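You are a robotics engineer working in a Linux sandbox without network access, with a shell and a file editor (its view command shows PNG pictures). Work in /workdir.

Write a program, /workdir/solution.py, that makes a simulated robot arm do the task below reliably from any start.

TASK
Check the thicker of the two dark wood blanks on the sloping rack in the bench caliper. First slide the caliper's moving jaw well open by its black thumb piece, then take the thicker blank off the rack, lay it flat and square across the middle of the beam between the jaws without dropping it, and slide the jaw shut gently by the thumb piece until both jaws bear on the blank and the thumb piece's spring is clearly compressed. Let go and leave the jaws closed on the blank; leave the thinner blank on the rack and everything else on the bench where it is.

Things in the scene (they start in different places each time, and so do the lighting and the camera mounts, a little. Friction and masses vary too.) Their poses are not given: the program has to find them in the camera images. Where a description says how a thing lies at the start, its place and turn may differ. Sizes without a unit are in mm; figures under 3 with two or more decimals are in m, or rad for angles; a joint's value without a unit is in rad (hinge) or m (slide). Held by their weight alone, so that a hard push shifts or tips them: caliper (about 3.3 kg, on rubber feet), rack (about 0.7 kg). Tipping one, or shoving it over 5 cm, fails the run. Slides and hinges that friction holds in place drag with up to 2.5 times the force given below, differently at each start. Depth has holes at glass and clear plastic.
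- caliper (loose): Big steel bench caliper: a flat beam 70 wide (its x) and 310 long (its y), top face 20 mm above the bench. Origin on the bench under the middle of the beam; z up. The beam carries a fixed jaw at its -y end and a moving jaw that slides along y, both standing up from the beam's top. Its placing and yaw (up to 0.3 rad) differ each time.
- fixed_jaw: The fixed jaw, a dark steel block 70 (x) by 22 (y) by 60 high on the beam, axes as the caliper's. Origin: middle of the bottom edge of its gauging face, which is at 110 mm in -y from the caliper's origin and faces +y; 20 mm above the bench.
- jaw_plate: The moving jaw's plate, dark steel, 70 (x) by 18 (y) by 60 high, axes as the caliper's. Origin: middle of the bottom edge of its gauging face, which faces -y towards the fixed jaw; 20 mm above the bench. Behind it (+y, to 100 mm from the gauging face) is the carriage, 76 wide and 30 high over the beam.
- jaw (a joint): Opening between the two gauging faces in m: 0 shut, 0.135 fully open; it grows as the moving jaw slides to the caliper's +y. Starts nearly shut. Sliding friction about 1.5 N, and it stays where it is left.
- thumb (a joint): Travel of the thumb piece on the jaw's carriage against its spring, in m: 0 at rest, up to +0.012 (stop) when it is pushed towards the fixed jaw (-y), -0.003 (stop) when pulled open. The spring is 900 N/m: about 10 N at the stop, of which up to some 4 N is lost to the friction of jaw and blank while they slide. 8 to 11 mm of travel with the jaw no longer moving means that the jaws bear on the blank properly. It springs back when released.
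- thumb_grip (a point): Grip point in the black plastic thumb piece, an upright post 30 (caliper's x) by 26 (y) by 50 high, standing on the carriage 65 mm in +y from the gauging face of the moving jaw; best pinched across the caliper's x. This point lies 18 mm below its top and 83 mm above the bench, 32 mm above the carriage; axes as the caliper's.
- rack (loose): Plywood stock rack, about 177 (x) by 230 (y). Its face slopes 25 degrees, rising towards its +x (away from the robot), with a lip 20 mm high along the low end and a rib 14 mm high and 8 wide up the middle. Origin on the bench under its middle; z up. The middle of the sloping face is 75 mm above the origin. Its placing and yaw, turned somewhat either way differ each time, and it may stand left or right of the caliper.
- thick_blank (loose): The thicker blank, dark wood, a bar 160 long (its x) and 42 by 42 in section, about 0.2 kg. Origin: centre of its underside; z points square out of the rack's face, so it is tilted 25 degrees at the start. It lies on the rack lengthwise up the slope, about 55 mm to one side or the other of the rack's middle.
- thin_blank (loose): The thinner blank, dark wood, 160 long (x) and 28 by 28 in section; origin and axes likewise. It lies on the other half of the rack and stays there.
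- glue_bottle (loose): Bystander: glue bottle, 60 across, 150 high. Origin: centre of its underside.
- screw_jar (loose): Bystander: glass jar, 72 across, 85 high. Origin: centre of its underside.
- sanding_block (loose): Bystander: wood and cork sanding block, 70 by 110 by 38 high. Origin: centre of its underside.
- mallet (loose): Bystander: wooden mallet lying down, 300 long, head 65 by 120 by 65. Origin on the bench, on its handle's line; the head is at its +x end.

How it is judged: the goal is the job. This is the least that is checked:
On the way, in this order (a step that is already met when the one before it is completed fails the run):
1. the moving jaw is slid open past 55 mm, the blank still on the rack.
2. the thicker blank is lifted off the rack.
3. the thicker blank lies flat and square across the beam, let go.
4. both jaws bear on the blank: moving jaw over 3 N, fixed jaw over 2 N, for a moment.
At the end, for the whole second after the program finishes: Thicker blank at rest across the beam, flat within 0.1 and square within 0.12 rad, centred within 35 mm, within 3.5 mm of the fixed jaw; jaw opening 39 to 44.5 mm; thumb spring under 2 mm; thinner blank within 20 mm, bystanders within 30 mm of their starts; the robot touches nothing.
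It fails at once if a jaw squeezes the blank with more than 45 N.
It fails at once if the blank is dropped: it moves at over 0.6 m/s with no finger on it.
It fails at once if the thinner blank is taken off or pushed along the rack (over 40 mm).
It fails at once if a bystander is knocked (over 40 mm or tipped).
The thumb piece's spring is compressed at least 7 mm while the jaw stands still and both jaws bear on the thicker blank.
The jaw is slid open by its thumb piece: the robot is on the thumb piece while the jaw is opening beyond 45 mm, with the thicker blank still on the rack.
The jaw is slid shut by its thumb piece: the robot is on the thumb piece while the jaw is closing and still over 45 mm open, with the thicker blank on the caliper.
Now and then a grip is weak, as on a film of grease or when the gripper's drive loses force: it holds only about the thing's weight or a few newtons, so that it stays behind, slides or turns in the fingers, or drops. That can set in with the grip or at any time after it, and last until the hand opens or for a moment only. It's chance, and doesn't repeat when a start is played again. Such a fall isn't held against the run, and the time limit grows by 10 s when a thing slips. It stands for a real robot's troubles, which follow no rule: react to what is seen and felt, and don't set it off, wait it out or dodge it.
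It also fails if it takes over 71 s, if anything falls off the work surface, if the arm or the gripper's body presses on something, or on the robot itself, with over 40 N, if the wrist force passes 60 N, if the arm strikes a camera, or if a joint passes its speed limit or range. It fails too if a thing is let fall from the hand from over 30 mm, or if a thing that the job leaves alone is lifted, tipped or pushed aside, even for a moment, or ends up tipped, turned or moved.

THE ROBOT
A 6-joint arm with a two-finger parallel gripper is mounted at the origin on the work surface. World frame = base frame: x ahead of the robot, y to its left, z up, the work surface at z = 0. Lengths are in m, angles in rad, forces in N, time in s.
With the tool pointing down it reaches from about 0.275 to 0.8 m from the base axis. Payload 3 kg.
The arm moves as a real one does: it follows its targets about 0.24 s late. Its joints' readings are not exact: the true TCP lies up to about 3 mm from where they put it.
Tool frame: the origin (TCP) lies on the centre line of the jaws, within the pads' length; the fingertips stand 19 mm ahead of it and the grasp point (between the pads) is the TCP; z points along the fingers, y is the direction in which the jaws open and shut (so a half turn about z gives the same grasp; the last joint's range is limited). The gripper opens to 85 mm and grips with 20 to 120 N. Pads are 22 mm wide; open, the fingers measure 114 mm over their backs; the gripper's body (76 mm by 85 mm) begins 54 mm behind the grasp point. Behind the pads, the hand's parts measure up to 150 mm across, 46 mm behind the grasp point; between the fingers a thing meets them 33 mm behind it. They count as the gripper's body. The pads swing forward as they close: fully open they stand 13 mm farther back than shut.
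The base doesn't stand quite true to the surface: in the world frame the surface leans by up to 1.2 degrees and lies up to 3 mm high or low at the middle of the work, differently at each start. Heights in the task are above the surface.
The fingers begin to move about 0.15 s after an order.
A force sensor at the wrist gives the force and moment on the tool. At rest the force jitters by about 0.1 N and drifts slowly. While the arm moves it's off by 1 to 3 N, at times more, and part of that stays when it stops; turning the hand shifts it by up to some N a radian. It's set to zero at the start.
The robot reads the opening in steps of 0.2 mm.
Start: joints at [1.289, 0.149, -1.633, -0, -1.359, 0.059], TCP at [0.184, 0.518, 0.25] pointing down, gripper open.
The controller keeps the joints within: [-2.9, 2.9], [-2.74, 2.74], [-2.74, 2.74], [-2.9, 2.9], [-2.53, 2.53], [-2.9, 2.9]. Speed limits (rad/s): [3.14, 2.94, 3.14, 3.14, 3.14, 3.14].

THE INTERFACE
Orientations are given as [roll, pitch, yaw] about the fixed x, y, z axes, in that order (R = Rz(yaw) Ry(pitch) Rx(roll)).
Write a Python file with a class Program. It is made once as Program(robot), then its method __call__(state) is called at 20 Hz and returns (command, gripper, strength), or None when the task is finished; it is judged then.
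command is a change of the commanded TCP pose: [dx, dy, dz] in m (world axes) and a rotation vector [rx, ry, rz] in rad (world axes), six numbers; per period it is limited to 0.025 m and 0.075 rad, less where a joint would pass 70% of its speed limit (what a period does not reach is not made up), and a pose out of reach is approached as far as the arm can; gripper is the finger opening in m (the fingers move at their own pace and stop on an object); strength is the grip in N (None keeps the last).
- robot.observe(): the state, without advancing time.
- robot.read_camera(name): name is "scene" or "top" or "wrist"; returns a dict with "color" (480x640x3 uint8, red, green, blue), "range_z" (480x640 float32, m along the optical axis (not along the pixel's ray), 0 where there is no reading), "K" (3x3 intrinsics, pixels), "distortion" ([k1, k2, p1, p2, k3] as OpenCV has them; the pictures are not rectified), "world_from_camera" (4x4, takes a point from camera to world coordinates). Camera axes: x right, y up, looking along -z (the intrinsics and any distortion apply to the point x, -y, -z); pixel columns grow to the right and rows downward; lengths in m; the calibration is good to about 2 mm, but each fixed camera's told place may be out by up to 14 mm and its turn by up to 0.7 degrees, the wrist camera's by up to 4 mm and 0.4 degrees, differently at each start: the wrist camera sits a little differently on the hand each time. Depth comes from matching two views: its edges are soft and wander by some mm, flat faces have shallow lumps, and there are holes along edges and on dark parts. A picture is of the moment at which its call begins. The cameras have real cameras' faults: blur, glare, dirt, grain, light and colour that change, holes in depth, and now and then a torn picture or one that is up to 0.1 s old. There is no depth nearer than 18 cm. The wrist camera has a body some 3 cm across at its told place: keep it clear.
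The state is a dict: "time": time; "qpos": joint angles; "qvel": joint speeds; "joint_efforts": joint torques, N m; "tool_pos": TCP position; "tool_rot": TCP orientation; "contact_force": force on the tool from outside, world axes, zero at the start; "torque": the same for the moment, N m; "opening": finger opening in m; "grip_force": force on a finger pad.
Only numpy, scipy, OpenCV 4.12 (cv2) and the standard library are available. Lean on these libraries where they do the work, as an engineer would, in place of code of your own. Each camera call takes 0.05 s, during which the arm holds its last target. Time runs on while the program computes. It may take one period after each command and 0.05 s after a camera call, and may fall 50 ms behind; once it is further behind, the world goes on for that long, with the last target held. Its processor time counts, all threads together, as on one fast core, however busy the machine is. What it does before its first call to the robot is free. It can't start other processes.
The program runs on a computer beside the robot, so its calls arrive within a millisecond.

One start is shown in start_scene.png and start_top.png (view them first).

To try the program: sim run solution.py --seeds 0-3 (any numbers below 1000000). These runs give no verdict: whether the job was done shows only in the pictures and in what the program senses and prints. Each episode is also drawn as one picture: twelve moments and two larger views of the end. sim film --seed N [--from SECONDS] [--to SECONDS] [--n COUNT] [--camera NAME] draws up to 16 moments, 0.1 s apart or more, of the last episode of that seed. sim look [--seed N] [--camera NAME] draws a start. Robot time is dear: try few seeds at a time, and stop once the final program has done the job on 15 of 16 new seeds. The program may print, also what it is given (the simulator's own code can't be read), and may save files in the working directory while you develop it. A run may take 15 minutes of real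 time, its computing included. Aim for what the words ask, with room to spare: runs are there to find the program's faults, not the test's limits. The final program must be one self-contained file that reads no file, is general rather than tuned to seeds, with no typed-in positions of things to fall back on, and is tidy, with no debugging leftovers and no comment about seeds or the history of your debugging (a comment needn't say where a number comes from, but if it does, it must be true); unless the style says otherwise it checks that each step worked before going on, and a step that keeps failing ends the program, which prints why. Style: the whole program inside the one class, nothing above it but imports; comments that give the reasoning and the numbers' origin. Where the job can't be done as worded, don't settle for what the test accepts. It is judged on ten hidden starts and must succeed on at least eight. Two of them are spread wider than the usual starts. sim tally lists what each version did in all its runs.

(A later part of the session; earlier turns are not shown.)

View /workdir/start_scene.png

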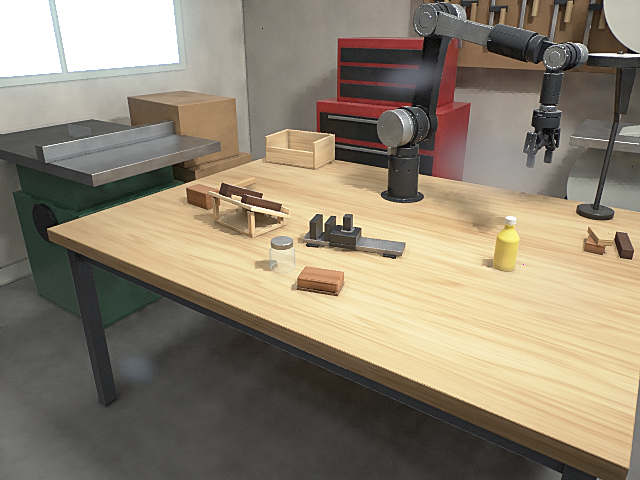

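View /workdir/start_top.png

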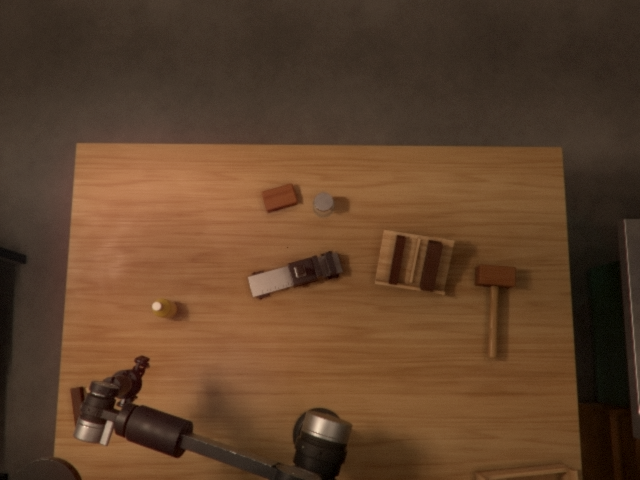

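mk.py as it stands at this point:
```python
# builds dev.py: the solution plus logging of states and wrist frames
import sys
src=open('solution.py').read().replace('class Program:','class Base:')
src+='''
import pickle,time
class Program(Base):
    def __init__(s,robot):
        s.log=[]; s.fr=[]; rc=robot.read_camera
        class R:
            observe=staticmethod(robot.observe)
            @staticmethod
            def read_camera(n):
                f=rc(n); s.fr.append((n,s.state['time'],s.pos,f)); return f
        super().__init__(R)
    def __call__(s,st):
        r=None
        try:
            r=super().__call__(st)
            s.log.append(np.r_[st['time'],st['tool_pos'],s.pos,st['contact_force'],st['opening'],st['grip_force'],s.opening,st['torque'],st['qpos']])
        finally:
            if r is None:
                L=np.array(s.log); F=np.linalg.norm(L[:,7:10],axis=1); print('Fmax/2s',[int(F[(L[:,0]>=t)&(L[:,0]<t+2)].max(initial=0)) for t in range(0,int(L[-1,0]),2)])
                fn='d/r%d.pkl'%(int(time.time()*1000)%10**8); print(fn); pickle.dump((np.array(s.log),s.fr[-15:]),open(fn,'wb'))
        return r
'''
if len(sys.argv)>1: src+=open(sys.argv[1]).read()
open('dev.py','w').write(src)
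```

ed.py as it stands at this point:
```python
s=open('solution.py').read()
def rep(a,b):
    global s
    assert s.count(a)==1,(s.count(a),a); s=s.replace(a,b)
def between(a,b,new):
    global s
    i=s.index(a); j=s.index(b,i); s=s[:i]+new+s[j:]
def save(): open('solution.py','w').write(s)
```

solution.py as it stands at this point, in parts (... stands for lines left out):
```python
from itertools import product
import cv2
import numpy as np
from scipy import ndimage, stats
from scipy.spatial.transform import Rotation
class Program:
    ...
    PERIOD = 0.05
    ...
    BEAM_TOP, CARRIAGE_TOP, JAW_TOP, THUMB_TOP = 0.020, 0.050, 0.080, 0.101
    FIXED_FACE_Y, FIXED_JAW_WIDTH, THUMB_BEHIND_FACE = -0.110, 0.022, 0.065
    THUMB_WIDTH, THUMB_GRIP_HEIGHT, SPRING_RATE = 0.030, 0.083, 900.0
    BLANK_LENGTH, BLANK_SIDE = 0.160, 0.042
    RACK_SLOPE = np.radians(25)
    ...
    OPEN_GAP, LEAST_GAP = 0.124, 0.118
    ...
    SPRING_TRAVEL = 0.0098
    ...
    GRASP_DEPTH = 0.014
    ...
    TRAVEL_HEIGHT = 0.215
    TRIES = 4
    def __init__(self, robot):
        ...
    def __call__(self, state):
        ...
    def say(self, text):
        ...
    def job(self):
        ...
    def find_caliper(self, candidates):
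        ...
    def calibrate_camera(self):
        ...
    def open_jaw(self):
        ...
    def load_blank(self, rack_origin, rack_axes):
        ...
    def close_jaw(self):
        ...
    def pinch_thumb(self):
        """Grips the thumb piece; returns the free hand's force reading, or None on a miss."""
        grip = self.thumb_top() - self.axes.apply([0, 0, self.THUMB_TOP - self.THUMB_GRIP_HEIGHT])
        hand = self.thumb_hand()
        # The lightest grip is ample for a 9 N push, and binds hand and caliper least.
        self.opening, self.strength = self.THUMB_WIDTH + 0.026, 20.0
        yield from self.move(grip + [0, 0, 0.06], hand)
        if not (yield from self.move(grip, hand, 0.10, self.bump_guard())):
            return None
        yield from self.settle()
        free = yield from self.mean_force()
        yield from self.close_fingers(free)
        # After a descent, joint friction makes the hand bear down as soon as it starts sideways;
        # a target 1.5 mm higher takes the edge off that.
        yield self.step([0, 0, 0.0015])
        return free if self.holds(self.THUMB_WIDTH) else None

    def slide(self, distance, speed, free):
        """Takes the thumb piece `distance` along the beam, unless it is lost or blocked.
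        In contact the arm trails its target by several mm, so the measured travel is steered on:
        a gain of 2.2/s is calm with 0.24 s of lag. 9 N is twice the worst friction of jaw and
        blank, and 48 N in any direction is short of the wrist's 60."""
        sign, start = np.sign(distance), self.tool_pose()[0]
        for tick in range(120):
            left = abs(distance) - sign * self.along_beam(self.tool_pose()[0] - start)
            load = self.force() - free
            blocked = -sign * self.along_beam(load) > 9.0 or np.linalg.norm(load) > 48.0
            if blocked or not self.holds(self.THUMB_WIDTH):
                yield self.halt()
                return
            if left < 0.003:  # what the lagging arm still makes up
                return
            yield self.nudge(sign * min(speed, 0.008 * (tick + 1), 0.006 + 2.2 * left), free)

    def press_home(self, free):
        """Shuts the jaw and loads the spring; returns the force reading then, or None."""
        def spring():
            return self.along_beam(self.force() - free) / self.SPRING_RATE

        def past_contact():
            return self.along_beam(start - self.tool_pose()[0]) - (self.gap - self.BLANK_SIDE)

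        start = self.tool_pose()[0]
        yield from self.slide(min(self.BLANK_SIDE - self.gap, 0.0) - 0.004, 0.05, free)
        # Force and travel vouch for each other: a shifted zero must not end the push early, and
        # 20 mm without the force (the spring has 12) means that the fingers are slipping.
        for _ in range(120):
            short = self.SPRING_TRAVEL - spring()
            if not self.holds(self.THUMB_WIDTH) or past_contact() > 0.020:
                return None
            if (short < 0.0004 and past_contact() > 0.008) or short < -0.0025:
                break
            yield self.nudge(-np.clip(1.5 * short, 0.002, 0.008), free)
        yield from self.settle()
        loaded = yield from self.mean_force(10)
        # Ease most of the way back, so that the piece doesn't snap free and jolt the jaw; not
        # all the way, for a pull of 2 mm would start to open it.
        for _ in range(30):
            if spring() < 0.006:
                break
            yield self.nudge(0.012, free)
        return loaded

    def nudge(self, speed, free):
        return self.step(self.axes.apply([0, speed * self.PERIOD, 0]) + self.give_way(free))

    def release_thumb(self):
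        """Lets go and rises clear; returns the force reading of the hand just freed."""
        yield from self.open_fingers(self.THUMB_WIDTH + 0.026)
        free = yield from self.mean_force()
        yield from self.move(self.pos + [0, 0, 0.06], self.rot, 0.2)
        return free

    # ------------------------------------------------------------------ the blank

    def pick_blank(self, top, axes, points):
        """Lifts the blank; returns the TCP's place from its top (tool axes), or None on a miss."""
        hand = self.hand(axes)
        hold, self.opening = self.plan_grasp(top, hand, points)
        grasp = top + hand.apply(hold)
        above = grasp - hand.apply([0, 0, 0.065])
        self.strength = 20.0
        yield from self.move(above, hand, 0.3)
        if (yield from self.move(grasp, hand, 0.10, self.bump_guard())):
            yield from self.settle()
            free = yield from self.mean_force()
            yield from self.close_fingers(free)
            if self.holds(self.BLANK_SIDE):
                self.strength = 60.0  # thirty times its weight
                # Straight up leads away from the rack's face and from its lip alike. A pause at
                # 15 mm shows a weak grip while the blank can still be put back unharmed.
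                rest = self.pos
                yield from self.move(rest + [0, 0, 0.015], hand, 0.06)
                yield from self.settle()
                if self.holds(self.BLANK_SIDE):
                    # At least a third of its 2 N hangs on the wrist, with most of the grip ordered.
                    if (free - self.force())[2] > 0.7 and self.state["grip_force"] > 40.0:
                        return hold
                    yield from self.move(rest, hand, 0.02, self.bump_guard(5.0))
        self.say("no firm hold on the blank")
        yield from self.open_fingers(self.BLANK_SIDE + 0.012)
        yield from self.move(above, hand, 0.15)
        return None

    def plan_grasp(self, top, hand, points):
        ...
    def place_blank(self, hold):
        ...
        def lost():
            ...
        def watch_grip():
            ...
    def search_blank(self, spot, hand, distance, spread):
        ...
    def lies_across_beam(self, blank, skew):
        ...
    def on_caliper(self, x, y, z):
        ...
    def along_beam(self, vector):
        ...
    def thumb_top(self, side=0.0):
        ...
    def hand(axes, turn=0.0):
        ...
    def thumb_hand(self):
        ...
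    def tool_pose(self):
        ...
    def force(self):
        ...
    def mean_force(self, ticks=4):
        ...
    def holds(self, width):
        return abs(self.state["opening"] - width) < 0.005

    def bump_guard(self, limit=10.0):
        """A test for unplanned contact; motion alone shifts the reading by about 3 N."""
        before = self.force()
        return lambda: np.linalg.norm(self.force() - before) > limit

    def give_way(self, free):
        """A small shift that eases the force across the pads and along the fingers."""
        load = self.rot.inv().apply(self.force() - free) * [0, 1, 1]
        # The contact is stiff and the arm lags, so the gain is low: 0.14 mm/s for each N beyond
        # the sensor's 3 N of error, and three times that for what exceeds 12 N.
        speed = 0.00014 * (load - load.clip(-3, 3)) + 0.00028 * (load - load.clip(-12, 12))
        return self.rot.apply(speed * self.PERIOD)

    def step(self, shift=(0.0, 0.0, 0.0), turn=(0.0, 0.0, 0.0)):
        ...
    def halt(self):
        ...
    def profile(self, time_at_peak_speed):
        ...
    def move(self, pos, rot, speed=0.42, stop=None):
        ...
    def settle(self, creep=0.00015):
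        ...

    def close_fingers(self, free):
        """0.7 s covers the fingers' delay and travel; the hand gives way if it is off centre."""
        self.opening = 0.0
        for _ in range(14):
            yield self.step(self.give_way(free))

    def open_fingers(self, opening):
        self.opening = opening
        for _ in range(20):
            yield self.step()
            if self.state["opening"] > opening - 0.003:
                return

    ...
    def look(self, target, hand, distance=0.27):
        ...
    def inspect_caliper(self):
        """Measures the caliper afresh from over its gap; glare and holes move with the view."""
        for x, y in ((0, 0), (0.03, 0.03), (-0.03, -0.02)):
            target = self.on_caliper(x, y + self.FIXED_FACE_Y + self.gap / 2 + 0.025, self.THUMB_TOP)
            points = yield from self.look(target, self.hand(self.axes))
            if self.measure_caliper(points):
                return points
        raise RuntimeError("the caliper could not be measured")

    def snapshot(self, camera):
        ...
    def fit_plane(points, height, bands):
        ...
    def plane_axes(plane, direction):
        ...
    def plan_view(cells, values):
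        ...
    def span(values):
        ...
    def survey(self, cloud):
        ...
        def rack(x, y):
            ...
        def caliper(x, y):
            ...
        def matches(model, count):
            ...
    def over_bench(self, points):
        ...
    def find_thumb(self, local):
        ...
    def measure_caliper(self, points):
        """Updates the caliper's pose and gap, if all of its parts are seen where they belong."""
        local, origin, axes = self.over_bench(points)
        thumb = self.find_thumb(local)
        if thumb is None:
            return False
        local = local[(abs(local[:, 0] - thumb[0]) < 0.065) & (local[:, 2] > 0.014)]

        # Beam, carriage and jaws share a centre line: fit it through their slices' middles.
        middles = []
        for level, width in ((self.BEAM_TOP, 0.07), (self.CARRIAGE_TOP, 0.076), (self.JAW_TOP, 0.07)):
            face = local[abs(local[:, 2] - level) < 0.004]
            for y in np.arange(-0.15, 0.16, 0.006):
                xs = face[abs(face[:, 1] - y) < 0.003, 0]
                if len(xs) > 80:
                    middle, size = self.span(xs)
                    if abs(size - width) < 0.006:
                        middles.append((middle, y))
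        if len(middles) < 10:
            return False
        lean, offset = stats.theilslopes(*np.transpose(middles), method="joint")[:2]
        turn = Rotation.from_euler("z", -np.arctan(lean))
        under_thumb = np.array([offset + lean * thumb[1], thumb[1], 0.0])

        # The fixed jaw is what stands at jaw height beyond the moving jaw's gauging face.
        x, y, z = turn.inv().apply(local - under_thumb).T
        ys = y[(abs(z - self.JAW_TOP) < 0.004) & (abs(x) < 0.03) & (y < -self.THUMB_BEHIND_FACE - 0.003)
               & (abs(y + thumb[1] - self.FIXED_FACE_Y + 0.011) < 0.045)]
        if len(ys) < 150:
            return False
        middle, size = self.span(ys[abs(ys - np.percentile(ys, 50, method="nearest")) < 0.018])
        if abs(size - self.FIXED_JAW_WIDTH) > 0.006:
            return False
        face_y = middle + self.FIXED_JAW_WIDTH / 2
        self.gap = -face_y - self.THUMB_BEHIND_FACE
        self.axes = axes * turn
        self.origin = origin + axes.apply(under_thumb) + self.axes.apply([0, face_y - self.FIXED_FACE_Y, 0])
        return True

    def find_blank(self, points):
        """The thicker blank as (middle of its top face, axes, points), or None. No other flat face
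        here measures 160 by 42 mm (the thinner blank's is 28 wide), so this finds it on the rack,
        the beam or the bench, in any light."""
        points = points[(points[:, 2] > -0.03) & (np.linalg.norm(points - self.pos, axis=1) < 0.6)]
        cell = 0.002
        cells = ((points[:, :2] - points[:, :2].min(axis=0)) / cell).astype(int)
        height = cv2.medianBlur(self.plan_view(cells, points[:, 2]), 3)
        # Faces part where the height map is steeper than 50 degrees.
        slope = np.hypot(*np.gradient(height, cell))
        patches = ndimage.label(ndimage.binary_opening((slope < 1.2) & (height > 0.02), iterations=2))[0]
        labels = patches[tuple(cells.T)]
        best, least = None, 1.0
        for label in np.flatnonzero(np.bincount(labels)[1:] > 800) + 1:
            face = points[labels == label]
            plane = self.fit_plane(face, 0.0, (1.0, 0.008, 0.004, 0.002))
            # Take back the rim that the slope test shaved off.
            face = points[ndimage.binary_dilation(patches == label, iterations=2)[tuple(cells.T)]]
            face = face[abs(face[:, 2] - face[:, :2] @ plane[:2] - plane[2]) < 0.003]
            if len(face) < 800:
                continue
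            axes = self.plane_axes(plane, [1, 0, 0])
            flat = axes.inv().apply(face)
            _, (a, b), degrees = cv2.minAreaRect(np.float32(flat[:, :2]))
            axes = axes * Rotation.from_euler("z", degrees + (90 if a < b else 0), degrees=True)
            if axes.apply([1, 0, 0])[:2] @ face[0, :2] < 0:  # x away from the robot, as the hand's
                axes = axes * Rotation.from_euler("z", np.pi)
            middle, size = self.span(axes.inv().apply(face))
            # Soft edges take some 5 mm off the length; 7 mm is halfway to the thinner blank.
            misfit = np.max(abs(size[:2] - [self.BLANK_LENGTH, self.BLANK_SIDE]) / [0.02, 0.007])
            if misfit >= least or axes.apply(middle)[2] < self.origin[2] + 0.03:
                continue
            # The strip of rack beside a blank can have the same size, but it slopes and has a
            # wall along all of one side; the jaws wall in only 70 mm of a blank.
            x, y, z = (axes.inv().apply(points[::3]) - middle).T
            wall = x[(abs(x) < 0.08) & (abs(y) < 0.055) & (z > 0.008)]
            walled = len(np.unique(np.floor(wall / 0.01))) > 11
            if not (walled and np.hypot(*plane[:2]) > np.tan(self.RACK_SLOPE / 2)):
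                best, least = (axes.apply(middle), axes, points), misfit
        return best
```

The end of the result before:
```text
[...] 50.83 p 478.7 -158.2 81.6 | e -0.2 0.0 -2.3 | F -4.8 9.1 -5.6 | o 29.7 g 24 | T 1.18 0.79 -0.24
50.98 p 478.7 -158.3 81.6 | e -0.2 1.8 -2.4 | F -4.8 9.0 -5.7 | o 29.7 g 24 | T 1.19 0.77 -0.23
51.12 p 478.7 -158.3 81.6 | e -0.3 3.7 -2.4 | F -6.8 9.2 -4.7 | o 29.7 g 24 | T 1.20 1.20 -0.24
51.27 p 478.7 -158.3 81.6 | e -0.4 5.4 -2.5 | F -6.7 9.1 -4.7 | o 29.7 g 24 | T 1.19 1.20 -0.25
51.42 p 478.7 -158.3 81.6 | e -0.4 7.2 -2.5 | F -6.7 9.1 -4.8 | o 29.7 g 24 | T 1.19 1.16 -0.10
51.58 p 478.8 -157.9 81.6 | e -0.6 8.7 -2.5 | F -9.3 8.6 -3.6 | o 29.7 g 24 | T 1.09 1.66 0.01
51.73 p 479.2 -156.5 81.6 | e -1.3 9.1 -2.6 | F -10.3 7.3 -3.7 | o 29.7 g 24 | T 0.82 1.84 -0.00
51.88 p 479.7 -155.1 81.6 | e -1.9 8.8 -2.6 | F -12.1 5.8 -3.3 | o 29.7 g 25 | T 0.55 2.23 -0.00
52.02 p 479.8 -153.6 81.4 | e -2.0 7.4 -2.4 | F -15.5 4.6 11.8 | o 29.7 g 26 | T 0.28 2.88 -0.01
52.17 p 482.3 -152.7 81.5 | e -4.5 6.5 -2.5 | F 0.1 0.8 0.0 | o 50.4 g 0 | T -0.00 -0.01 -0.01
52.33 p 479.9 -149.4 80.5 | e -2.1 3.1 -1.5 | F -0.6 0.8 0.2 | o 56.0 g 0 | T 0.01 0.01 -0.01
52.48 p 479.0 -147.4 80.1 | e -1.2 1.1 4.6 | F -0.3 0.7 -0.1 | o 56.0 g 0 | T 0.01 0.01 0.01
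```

```bash
cd /workdir; cat > inj.py <<'E'

_P=Program
class Program(_P):
    def close_fingers(s,free):
        for o in np.r_[.036,.036,np.arange(.034,.0255,-.0005),.024,.022,.02]:
            s.opening=o
            for i in range(6): yield s.step()
            print('%.1f %.1f g %.1f'%(o*1e3,s.state['opening']*1e3,s.state['grip_force']),s.axes.inv().apply(s.force()-free).round(1))
        raise RuntimeError('probe end')
E
python3 mk.py inj.py; sim run dev.py --seeds 100
```

```text
seed 100: ran (17.04 s, 0.24 s of it while the program computed)
  peaks (forces smoothed over 0.04 s; joint_speed as a share of its limit): {'wrist_N': 18.38, 'joint_speed': 0.42}
  printed:
    [  4.0 s] caliper at [ 0.567 -0.194  0.003], 16.8 mm open
    36.0 36.5 g 0.0 [-0.  -0.  -0.1]
    36.0 36.1 g 0.0 [-0.   0.1  0. ]
    34.0 34.0 g 0.0 [-0.1  0.  -0. ]
    33.5 33.6 g 0.0 [ 0.  -0.   0.1]
    33.0 33.0 g 0.0 [-0.1 -0.   0.1]
    32.5 32.4 g 0.0 [-0.   0.   0.1]
    32.0 32.0 g 0.6 [-1.2  0.1  1.2]
    31.5 31.7 g 2.8 [-5.6  0.1  5.1]
    31.0 31.1 g 5.0 [-10.    0.2   9.2]
    30.5 30.5 g 3.3 [-6.5  0.1  5.6]
    30.0 30.1 g 5.5 [-11.    0.1   9.4]
    29.5 29.9 g 15.7 [-13.2   0.2  12.3]
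    29.0 29.7 g 20.2 [-13.2   0.1  12.8]
    28.5 29.7 g 20.2 [-13.3   0.2  12.9]
    28.0 29.7 g 20.2 [-13.2   0.2  12.7]
    27.5 29.7 g 20.2 [-13.2   0.1  12.8]
    27.0 29.7 g 20.2 [-13.2   0.2  12.7]
    26.5 29.7 g 20.2 [-13.3   0.1  12.8]
    26.0 29.7 g 20.2 [-13.2   0.1  12.8]
    25.5 29.7 g 20.2 [-13.3   0.1  12.8]
    24.0 29.7 g 20.2 [-13.3   0.2  12.7]
    22.0 29.7 g 20.2 [-13.2   0.1  12.7]
    20.0 29.7 g 20.2 [-13.2   0.2  12.8]
    [ 15.7 s] giving up: probe end
    Fmax/2s [2, 3, 2, 2, 1, 16, 19, 19]
    d/r16864416.pkl
seed 100 drawn, picture: /workdir/pics/film_24_100.png
1 run
```

```bash
cd /workdir; cat > e4.py <<'E'
from ed import *
between("        yield from self.close_fingers(free)\n        # After","        return free if",'''        yield from self.close_fingers(self.THUMB_WIDTH)
        # An off-centre pinch was measured to push sideways with 13 to 18 N for each mm.
        across = self.rot.apply([0, 1, 0])
        yield self.step(across * ((self.force() - free) @ across) / 15000)
''')
rep("yield from self.close_fingers(free)","yield from self.close_fingers(self.BLANK_SIDE)")
between("    def close_fingers","    def open_fingers",'''    def close_fingers(self, width):
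        """Closes the last 6 mm slowly: the pads swing forward, and at speed they wedge down."""
        self.opening = width + 0.006
        for _ in range(5):
            yield self.step()
        for self.opening in np.linspace(width + 0.005, width - 0.002, 9):
            yield self.step()
        self.opening = 0.0
        for _ in range(5):  # the fingers' delay, and time for empty ones to close past `width`
            yield self.step()

''')
between("    def give_way","    def step","")
between("    def nudge","    def release_thumb",'''    def nudge(self, speed, free):
        """One period's move along the beam, giving way to the forces across it.
        Hand and caliper are stiffly joined and the arm lags, so the gain is a low 0.14 mm/s per N.
        Bearing down only seats the caliper, so up to 15 N of that is left alone, while a pull
        upwards takes the weight off its feet and lets it slide: that is answered at once."""
        side, _, up = self.axes.inv().apply(self.force() - free)
        ease = np.array([0.0, 0.0, 3 * min(up, 0.0)])
        # While friction holds the joints still, giving way would only pile up in the target.
        if np.linalg.norm(self.state["qvel"]) > 0.04:
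            ease += [side - np.clip(side, -3.0, 3.0), 0.0, max(up - 15.0, 0.0)]
        return self.step(self.axes.apply(0.00014 * ease + [0, speed, 0]) * self.PERIOD)

''')
rep('''            blocked = -sign * self.along_beam(load) > 9.0 or np.linalg.norm(load) > 48.0
''','''            blocked = -sign * self.along_beam(load) > 9.0 or not -18.0 < load[2] < 48.0
''')
rep('''blank, and 48 N in any direction is short of the wrist's 60."""''','''blank, 18 N is over half the caliper's weight, and 48 N is short of the wrist's 60."""''')
rep('''            target = self.on_caliper(x, y + self.FIXED_FACE_Y + self.gap / 2 + 0.025, self.THUMB_TOP)
''','''            # Midway between the fixed jaw and the thumb piece at its farthest.
            target = self.on_caliper(x, y - 0.02, self.THUMB_TOP)
''')
rep("((0, 0), (0.03, 0.03), (-0.03, -0.02))","((0, 0), (0.025, 0.025), (0.01, -0.03))")
rep('''        self.origin = origin + axes.apply(under_thumb) + self.axes.apply([0, face_y - self.FIXED_FACE_Y, 0])''','''        self.origin = origin + axes.apply(under_thumb + turn.apply([0, face_y - self.FIXED_FACE_Y, 0]))''')
rep('''        patches = ndimage.label(ndimage.binary_opening((slope < 1.2) & (height > 0.02), iterations=2))[0]''','''        smooth = ndimage.binary_opening((slope < 1.2) & (height > 0.02), iterations=2)
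        patches = ndimage.label(smooth)[0]''')
save()
E
python3 e4.py
cat > inj.py <<'E'

_P=Program
class Program(_P):
    def measure_caliper(s,p):
        r=super().measure_caliper(p); print('  meas',r,round(s.gap,4),s.origin.round(4),s.axes.as_euler('xyz').round(3)); return r
    def pinch_thumb(s):
        f=yield from super().pinch_thumb(); s.i0=len(s.log); s.f0=f; return f
    def release_thumb(s):
        if s.f0 is not None:
            F=s.axes.inv().apply(np.array(s.log[s.i0:])[:,7:10]-s.f0)
            for k in range(3): print('  F'+'xyz'[k],*F[::4,k].round().astype(int))
        return (yield from super().release_thumb())
E
python3 mk.py inj.py; sim run dev.py --seeds 100,11,3,102
```

```text
seed 100: ran (47.73 s, 0.42 s of it while the program computed)
  peaks (forces smoothed over 0.04 s; joint_speed as a share of its limit): {'wrist_N': 44.08, 'joint_speed': 0.44}
  printed:
      meas True 0.0165 [ 0.5672 -0.1938  0.0033] [-0.001  0.004 -0.274]
    [  4.0 s] caliper at [ 0.567 -0.194  0.003], 16.5 mm open
      Fx -14 -11 -7 -13 -8 -3 -2 -2 3 4 10 10 10
      Fy 0 0 0 -4 -4 -3 -4 -3 -3 -3 -4 -3 -3
      Fz 16 21 27 42 33 27 24 21 18 13 10 2 1
      meas True 0.1277 [ 0.5686 -0.1932  0.0031] [-0.001  0.004 -0.273]
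    [ 16.0 s] jaw opened to 127.7 mm
      meas True 0.1277 [ 0.5687 -0.1931  0.0032] [-0.001  0.004 -0.272]
    [ 32.6 s] the blank lies across the beam
      Fx -11 -9 -7 -11 -13 -7 -5 -4 -3 -1 5 7 9 11 11 12 12 13 13 13 13 13 13 13 13 13 10
      Fy 0 0 1 4 4 4 4 4 4 4 4 4 4 5 6 7 8 8 9 9 9 9 9 9 9 8 6
      Fz 15 19 22 36 38 31 27 24 24 24 23 24 19 13 9 7 6 5 5 4 4 4 4 4 4 4 5
      meas True 0.0411 [ 0.5689 -0.1931  0.003 ] [-0.     0.004 -0.273]
    [ 46.2 s] jaw closed to 41.1 mm, spring pressed 9.8 mm
    [ 46.2 s] done: the jaws are closed on the thicker blank
    Fmax/2s [2, 2, 2, 2, 21, 44, 12, 2, 3, 2, 5, 3, 3, 2, 2, 12, 2, 2, 43, 46, 16, 16, 2]
    d/r17138991.pkl
seed 11: ran (48.86 s, 0.41 s of it while the program computed)
  peaks (forces smoothed over 0.04 s; joint_speed as a share of its limit): {'wrist_N': 35.8, 'joint_speed': 0.45}
  printed:
      meas True 0.0238 [ 0.4203 -0.2736 -0.0026] [-0.006 -0.015 -0.279]
    [  4.1 s] caliper at [ 0.42  -0.274 -0.003], 23.8 mm open
      Fx -14 -11 -3 -3 -1 -1 0 1 1 2 2 2 2
      Fy 0 0 -1 -3 -3 -3 -4 -4 -3 -3 -3 -3 -3
      Fz 18 23 37 32 29 25 22 20 19 17 17 17 17
      meas True 0.1288 [ 0.4244 -0.2713 -0.0026] [-0.006 -0.015 -0.282]
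    [ 15.8 s] jaw opened to 128.8 mm
      meas True 0.1285 [ 0.4242 -0.2711 -0.0026] [-0.006 -0.015 -0.282]
    [ 34.2 s] the blank lies across the beam
      Fx -13 -13 -12 3 3 0 -3 -3 -3 -2 -2 -2 -2 -1 -1 -1 -1 -1 -1 -1 -1 -1 -1 -1 -7
      Fy 0 0 1 4 3 3 4 4 4 4 4 3 3 6 7 8 8 9 9 9 9 9 9 8 6
      Fz 17 17 17 11 22 23 26 24 21 19 18 17 16 16 16 16 16 16 17 17 17 17 17 16 18
      meas True 0.0414 [ 0.4244 -0.2713 -0.0026] [-0.006 -0.015 -0.28 ]
    [ 47.3 s] jaw closed to 41.4 mm, spring pressed 10.0 mm
    [ 47.3 s] done: the jaws are closed on the thicker blank
    Fmax/2s [1, 2, 2, 2, 23, 36, 17, 2, 2, 1, 1, 8, 3, 3, 2, 19, 1, 2, 1, 25, 27, 34, 1, 1]
    d/r17139583.pkl
seed 3: ran (44.96 s, 0.41 s of it while the program computed)
  peaks (forces smoothed over 0.04 s; joint_speed as a share of its limit): {'wrist_N': 35.75, 'joint_speed': 0.41}
  printed:
      meas True 0.0283 [0.5857 0.1325 0.0018] [ 0.015 -0.022  0.053]
    [  3.1 s] caliper at [0.586 0.132 0.002], 28.3 mm open
      Fx -8 -5 2 8 3 0 2 3 4 5 5 5
      Fy 0 0 -2 -2 -2 -2 -1 -3 -2 -2 -2 -2
      Fz 9 13 11 18 21 21 18 16 14 13 13 13
      meas True 0.1286 [0.5845 0.1324 0.0016] [ 0.015 -0.022  0.049]
    [ 14.8 s] jaw opened to 128.6 mm
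      meas True 0.1286 [0.5844 0.1326 0.002 ] [ 0.015 -0.023  0.05 ]
    [ 29.9 s] the blank lies across the beam
      Fx -1 -1 0 -2 -2 -1 0 0 0 0 -1 0 0 0 1 1 0 0 1 1 1 1 1 1 1 3 4
      Fy 0 0 1 2 3 2 3 3 3 3 3 3 3 6 7 7 8 8 8 9 9 9 9 9 9 8 6
      Fz 3 3 25 35 33 30 28 26 24 23 22 21 20 19 19 18 18 18 18 18 18 18 18 18 18 17 17
      meas True 0.0407 [0.5843 0.1327 0.0016] [ 0.015 -0.022  0.051]
    [ 43.4 s] jaw closed to 40.7 mm, spring pressed 9.6 mm
    [ 43.4 s] done: the jaws are closed on the thicker blank
    Fmax/2s [2, 2, 1, 2, 22, 18, 2, 2, 2, 5, 7, 3, 2, 13, 2, 1, 0, 37, 25, 20, 17, 1]
    d/r17137402.pkl
seed 102: ran (48.75 s, 0.4 s of it while the program computed)
  peaks (forces smoothed over 0.04 s; joint_speed as a share of its limit): {'wrist_N': 33.97, 'joint_speed': 0.45}
  printed:
      meas True 0.0298 [ 0.435  -0.2775 -0.009 ] [ 0.012 -0.007 -0.117]
    [  4.1 s] caliper at [ 0.435 -0.277 -0.009], 29.8 mm open
      Fx -11 -10 -1 1 3 4 4 5 5 5 5 5
      Fy 0 0 -1 -3 -3 -3 -3 -2 -2 -3 -2 -3
      Fz 16 17 34 30 26 22 19 18 17 15 15 15
      meas True 0.1279 [ 0.4327 -0.2772 -0.0088] [ 0.011 -0.007 -0.118]
    [ 15.8 s] jaw opened to 127.9 mm
      meas True 0.1278 [ 0.4327 -0.277  -0.0088] [ 0.011 -0.007 -0.117]
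    [ 34.0 s] the blank lies across the beam
      Fx -6 -6 -4 -3 -8 -6 -4 -4 -4 -4 -4 -4 -4 -4 -3 -3 -3 -3 -3 -3 -3 -3 -3 -3 -10 -6
      Fy 0 0 1 2 3 3 3 3 3 3 3 3 4 6 7 8 8 9 9 9 9 9 9 9 8 6
      Fz 7 7 25 29 33 28 25 21 19 19 17 18 18 17 17 17 17 17 18 18 18 18 17 18 32 25
      meas True 0.0418 [ 0.4326 -0.2773 -0.0088] [ 0.011 -0.007 -0.117]
    [ 47.2 s] jaw closed to 41.8 mm, spring pressed 9.8 mm
    [ 47.2 s] done: the jaws are closed on the thicker blank
    Fmax/2s [1, 2, 1, 2, 19, 34, 16, 2, 2, 1, 0, 6, 4, 3, 3, 16, 2, 2, 1, 34, 21, 34, 1, 1]
    d/r17140562.pkl
seed 3 drawn, picture: /workdir/pics/film_28_3.png
seed 11 drawn, picture: /workdir/pics/film_28_11.png
seed 100 drawn, picture: /workdir/pics/film_28_100.png
seed 102 drawn, picture: /workdir/pics/film_28_102.png
4 run
```

```bash
cd /workdir; cat > e5.py <<'E'
from ed import *
rep('''        # The lightest grip is ample for a 9 N push, and binds hand and caliper least.
''','')
rep('''        """Grips the thumb piece; returns the free hand's force reading, or None on a miss."""
''','''        """Grips the thumb piece; returns the free hand's force reading, or None on a miss.
        As its joints break loose one by one the arm strays up and down. Even the least grip of
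        20 N then passes on 40 N, and 20 N upwards lets the caliper slide on its feet. So the
        fingers stop at about 8 N a pad: ample to slide the jaw, but the pads give before that."""
''')
between("        # An off-centre pinch","    def slide",'''        across = self.rot.apply([0, 1, 0])
        for _ in range(30):
            # A push across the hand is the difference between the pads; both must bear.
            uneven, mean = (self.force() - free) @ across, self.state["grip_force"]
            if mean > max(5.0, abs(uneven) / 2 + 1.0):
                # An off-centre pinch was measured to push with 13 to 18 N for each mm.
                yield self.step(across * uneven / 15000)
                return free if self.holds(self.THUMB_WIDTH) else None
            self.opening -= self.PINCH_STEP
            yield self.step()
        return None

''')
between("    def close_fingers","    def open_fingers",'''    def close_fingers(self, width):
        """Closes to `width`, the end slowly: the pads swing forward, and at speed wedge down."""
        for self.opening in width + np.append([0.006] * 4, np.linspace(0.006, 0.0, 8)):
            yield self.step()
        for _ in range(3):  # the fingers' delay
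            yield self.step()

''')
rep('''            yield from self.close_fingers(self.BLANK_SIDE)
''','''            yield from self.close_fingers(self.BLANK_SIDE)
            self.opening = 0.0
            for _ in range(5):  # long enough for empty fingers to close on past the blank's width
                yield self.step()
''')
rep('''        side, _, up = self.axes''','''        if self.state["grip_force"] < 6.0:
            self.opening = max(self.opening - self.PINCH_STEP, 0.0)
        side, _, up = self.axes''')
rep('''    TRIES = 4
''','''    # The pad force was measured to rise some 20 N for each mm of closing: this is 0.6 N a period.
    PINCH_STEP = 0.00003
    TRIES = 4
''')
rep('''        for tick in range(120):
            left''','''        empty = 0  # periods for which the pads have felt nothing
        for tick in range(120):
            empty = empty + 1 if self.state["grip_force"] < 0.3 else 0
            left''')
rep("if blocked or not self.holds(self.THUMB_WIDTH):","if blocked or empty > 2:")
rep('''        # Force and travel vouch''','''        self.opening = 0.0  # the full 20 N for the push, which is too slow to make the arm stray
        # Force and travel vouch''')
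between("        # Ease most of the way","        return loaded",'''        # Slackening the pinch lets the piece creep back between the pads, not snap and jolt the jaw.
        for self.opening in self.THUMB_WIDTH + np.linspace(-0.0005, 0.0004, 14):
            yield self.step()
''')
save()
E
python3 e5.py
sed -i "s/^            for k in range(3): print.*/&\n            print('  g ',*np.array(s.log[s.i0:])[::4,11].round().astype(int))/" inj.py
python3 mk.py inj.py; sim run dev.py --seeds 100,11,3,102
```

```text
seed 100: ran (48.08 s, 0.38 s of it while the program computed)
  peaks (forces smoothed over 0.04 s; joint_speed as a share of its limit): {'wrist_N': 22.41, 'joint_speed': 0.44}
  printed:
      meas True 0.0168 [ 0.5672 -0.1939  0.0033] [-0.001  0.004 -0.274]
    [  4.0 s] caliper at [ 0.567 -0.194  0.003], 16.8 mm open
      Fx -11 -8 -4 -2 -1 -1 1 -1 3 6 10 10 8
      Fy 0 0 0 -4 -4 -4 -3 -2 -3 -3 -4 -3 -3
      Fz 10 16 18 18 19 18 14 13 9 7 4 1 -3
      g  8 10 10 11 11 12 11 11 11 11 11 11 10
      meas True 0.1268 [ 0.5682 -0.1933  0.0031] [-0.001  0.004 -0.274]
    [ 16.3 s] jaw opened to 126.8 mm
      meas True 0.1267 [ 0.5683 -0.1931  0.0032] [-0.001  0.004 -0.272]
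    [ 32.9 s] the blank lies across the beam
      Fx -12 -9 -4 -3 -3 -2 -2 -3 -2 1 2 6 9 9 9 11 10 11 11 12 12 12 12 12 12 11
      Fy 0 0 0 4 4 3 3 3 4 4 4 4 4 5 6 7 8 8 8 9 9 9 9 9 9 9
      Fz 11 17 16 18 19 19 20 20 19 18 19 19 19 15 11 11 7 7 6 6 6 6 6 6 6 6
      g  8 10 10 11 12 12 12 12 12 12 12 12 12 20 20 20 19 19 19 19 19 19 19 19 17 6
      meas True 0.041 [ 0.5685 -0.1928  0.003 ] [-0.     0.004 -0.27 ]
    [ 46.5 s] jaw closed to 41.0 mm, spring pressed 9.6 mm
    [ 46.5 s] done: the jaws are closed on the thicker blank
    Fmax/2s [2, 3, 2, 2, 19, 19, 11, 2, 2, 1, 1, 3, 3, 3, 2, 12, 2, 2, 21, 23, 21, 16, 2]
    d/r17198043.pkl
seed 11: ran (57.15 s, 0.4 s of it while the program computed)
  peaks (forces smoothed over 0.04 s; joint_speed as a share of its limit): {'wrist_N': 26.0, 'joint_speed': 0.45}
  printed:
      meas True 0.0239 [ 0.4204 -0.2737 -0.0026] [-0.006 -0.015 -0.28 ]
    [  4.0 s] caliper at [ 0.42  -0.274 -0.003], 23.9 mm open
      Fx -14 -10 0 2 3 2 2 2 2 1 2 2 2
      Fy 0 0 -1 -4 -3 -3 -3 -4 -3 -3 -3 -3 -3
      Fz 13 20 19 17 16 16 17 16 17 17 17 16 16
      g  9 11 10 10 10 10 10 10 10 10 10 10 10
      meas True 0.1285 [ 0.4242 -0.2713 -0.0026] [-0.005 -0.015 -0.282]
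    [ 16.1 s] jaw opened to 128.5 mm
    [ 24.9 s] no firm hold on the blank
      meas True 0.1283 [ 0.4245 -0.271  -0.0025] [-0.006 -0.015 -0.282]
    [ 42.5 s] the blank lies across the beam
      Fx -13 -10 -9 2 2 -1 -4 -4 -3 -3 -3 -3 -2 -2 -2 -2 -2 -2 -2 -2 -2 -2 -1
      Fy 0 0 1 4 3 4 3 4 4 4 3 4 4 6 7 8 8 9 9 9 9 9 8
      Fz 13 17 17 12 22 23 24 22 20 19 17 17 16 16 16 17 16 16 17 17 16 16 9
      g  9 11 11 11 13 13 14 13 13 13 13 13 13 21 21 21 21 21 21 21 21 21 7
      meas True 0.0415 [ 0.4244 -0.2712 -0.0026] [-0.006 -0.015 -0.279]
    [ 55.6 s] jaw closed to 41.5 mm, spring pressed 9.2 mm
    [ 55.6 s] done: the jaws are closed on the thicker blank
    Fmax/2s [2, 2, 2, 2, 19, 23, 17, 2, 2, 2, 1, 6, 2, 2, 2, 5, 3, 4, 2, 10, 18, 1, 1, 20, 26, 19, 5, 2]
    d/r17205999.pkl
seed 3: ran (45.24 s, 0.39 s of it while the program computed)
  peaks (forces smoothed over 0.04 s; joint_speed as a share of its limit): {'wrist_N': 23.31, 'joint_speed': 0.41}
  printed:
      meas True 0.0281 [0.5856 0.1326 0.0018] [ 0.015 -0.022  0.053]
    [  3.0 s] caliper at [0.586 0.133 0.002], 28.1 mm open
      Fx -4 -4 2 9 5 2 4 3 5 6 6 6
      Fy 0 0 -2 -2 -2 -1 -3 -2 -2 -1 -2 -2
      Fz 5 5 3 15 16 15 14 12 11 10 10 10
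      g  6 8 8 9 9 9 9 9 9 9 9 9
      meas True 0.1286 [0.5844 0.1327 0.0016] [ 0.015 -0.022  0.049]
    [ 14.9 s] jaw opened to 128.6 mm
      meas True 0.1285 [0.5846 0.1329 0.0019] [ 0.015 -0.023  0.049]
    [ 30.1 s] the blank lies across the beam
      Fx -6 -3 2 2 3 2 2 2 1 1 1 1 1 1 0 0 0 0 0 0 0 0 0 0 0 1
      Fy 0 0 0 3 2 3 2 3 3 3 3 3 3 5 7 8 8 8 8 9 9 9 9 9 9 9
      Fz 5 11 19 23 21 22 21 20 20 20 20 19 19 18 18 18 18 18 18 18 18 18 18 18 18 13
      g  7 9 11 14 14 14 14 14 14 14 14 14 14 20 20 20 20 20 20 20 20 20 20 20 20 10
      meas True 0.0407 [0.5842 0.1329 0.0016] [ 0.014 -0.022  0.051]
    [ 43.7 s] jaw closed to 40.7 mm, spring pressed 9.8 mm
    [ 43.7 s] done: the jaws are closed on the thicker blank
    Fmax/2s [3, 1, 1, 2, 18, 15, 2, 2, 2, 1, 4, 3, 2, 14, 2, 1, 1, 23, 21, 20, 12, 1]
    d/r17198127.pkl
seed 102: ran (48.89 s, 0.29 s of it while the program computed)
  peaks (forces smoothed over 0.04 s; joint_speed as a share of its limit): {'wrist_N': 29.85, 'joint_speed': 0.45}
  printed:
      meas True 0.0297 [ 0.4351 -0.2775 -0.009 ] [ 0.012 -0.007 -0.117]
    [  4.0 s] caliper at [ 0.435 -0.278 -0.009], 29.7 mm open
      Fx -13 -9 4 6 6 5 4 5 4 4 4 4
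      Fy 0 0 -1 -3 -3 -2 -3 -2 -3 -2 -3 -3
      Fz 11 18 17 15 15 15 14 14 14 13 14 13
      g  9 11 10 10 10 10 10 10 10 10 10 10
      meas True 0.128 [ 0.4329 -0.2773 -0.0088] [ 0.011 -0.007 -0.117]
    [ 16.1 s] jaw opened to 128.0 mm
      meas True 0.1281 [ 0.4329 -0.2769 -0.0088] [ 0.011 -0.007 -0.116]
    [ 34.3 s] the blank lies across the beam
      Fx -9 -6 -5 0 -6 -5 -4 -5 -4 -4 -5 -5 -4 -4 -4 -4 -4 -4 -4 -4 -4 -4 -4 -3
      Fy 0 0 1 3 3 3 3 3 3 3 4 3 4 6 7 8 8 9 9 9 9 9 9 9
      Fz 8 13 20 25 29 23 22 19 19 18 17 17 17 17 17 17 18 18 18 18 18 18 18 11
      g  7 9 12 15 16 15 15 15 15 15 15 14 14 20 20 20 20 20 20 20 20 20 20 9
      meas True 0.0418 [ 0.4326 -0.2768 -0.009 ] [ 0.012 -0.007 -0.115]
    [ 47.4 s] jaw closed to 41.8 mm, spring pressed 9.7 mm
    [ 47.4 s] done: the jaws are closed on the thicker blank
    Fmax/2s [2, 2, 1, 2, 17, 21, 14, 1, 2, 1, 0, 4, 4, 3, 3, 17, 2, 1, 1, 29, 26, 20, 2, 1]
    d/r17200489.pkl
seed 3 drawn, picture: /workdir/pics/film_32_3.png
seed 11 drawn, picture: /workdir/pics/film_32_11.png
seed 100 drawn, picture: /workdir/pics/film_32_100.png
seed 102 drawn, picture: /workdir/pics/film_32_102.png
4 run
```

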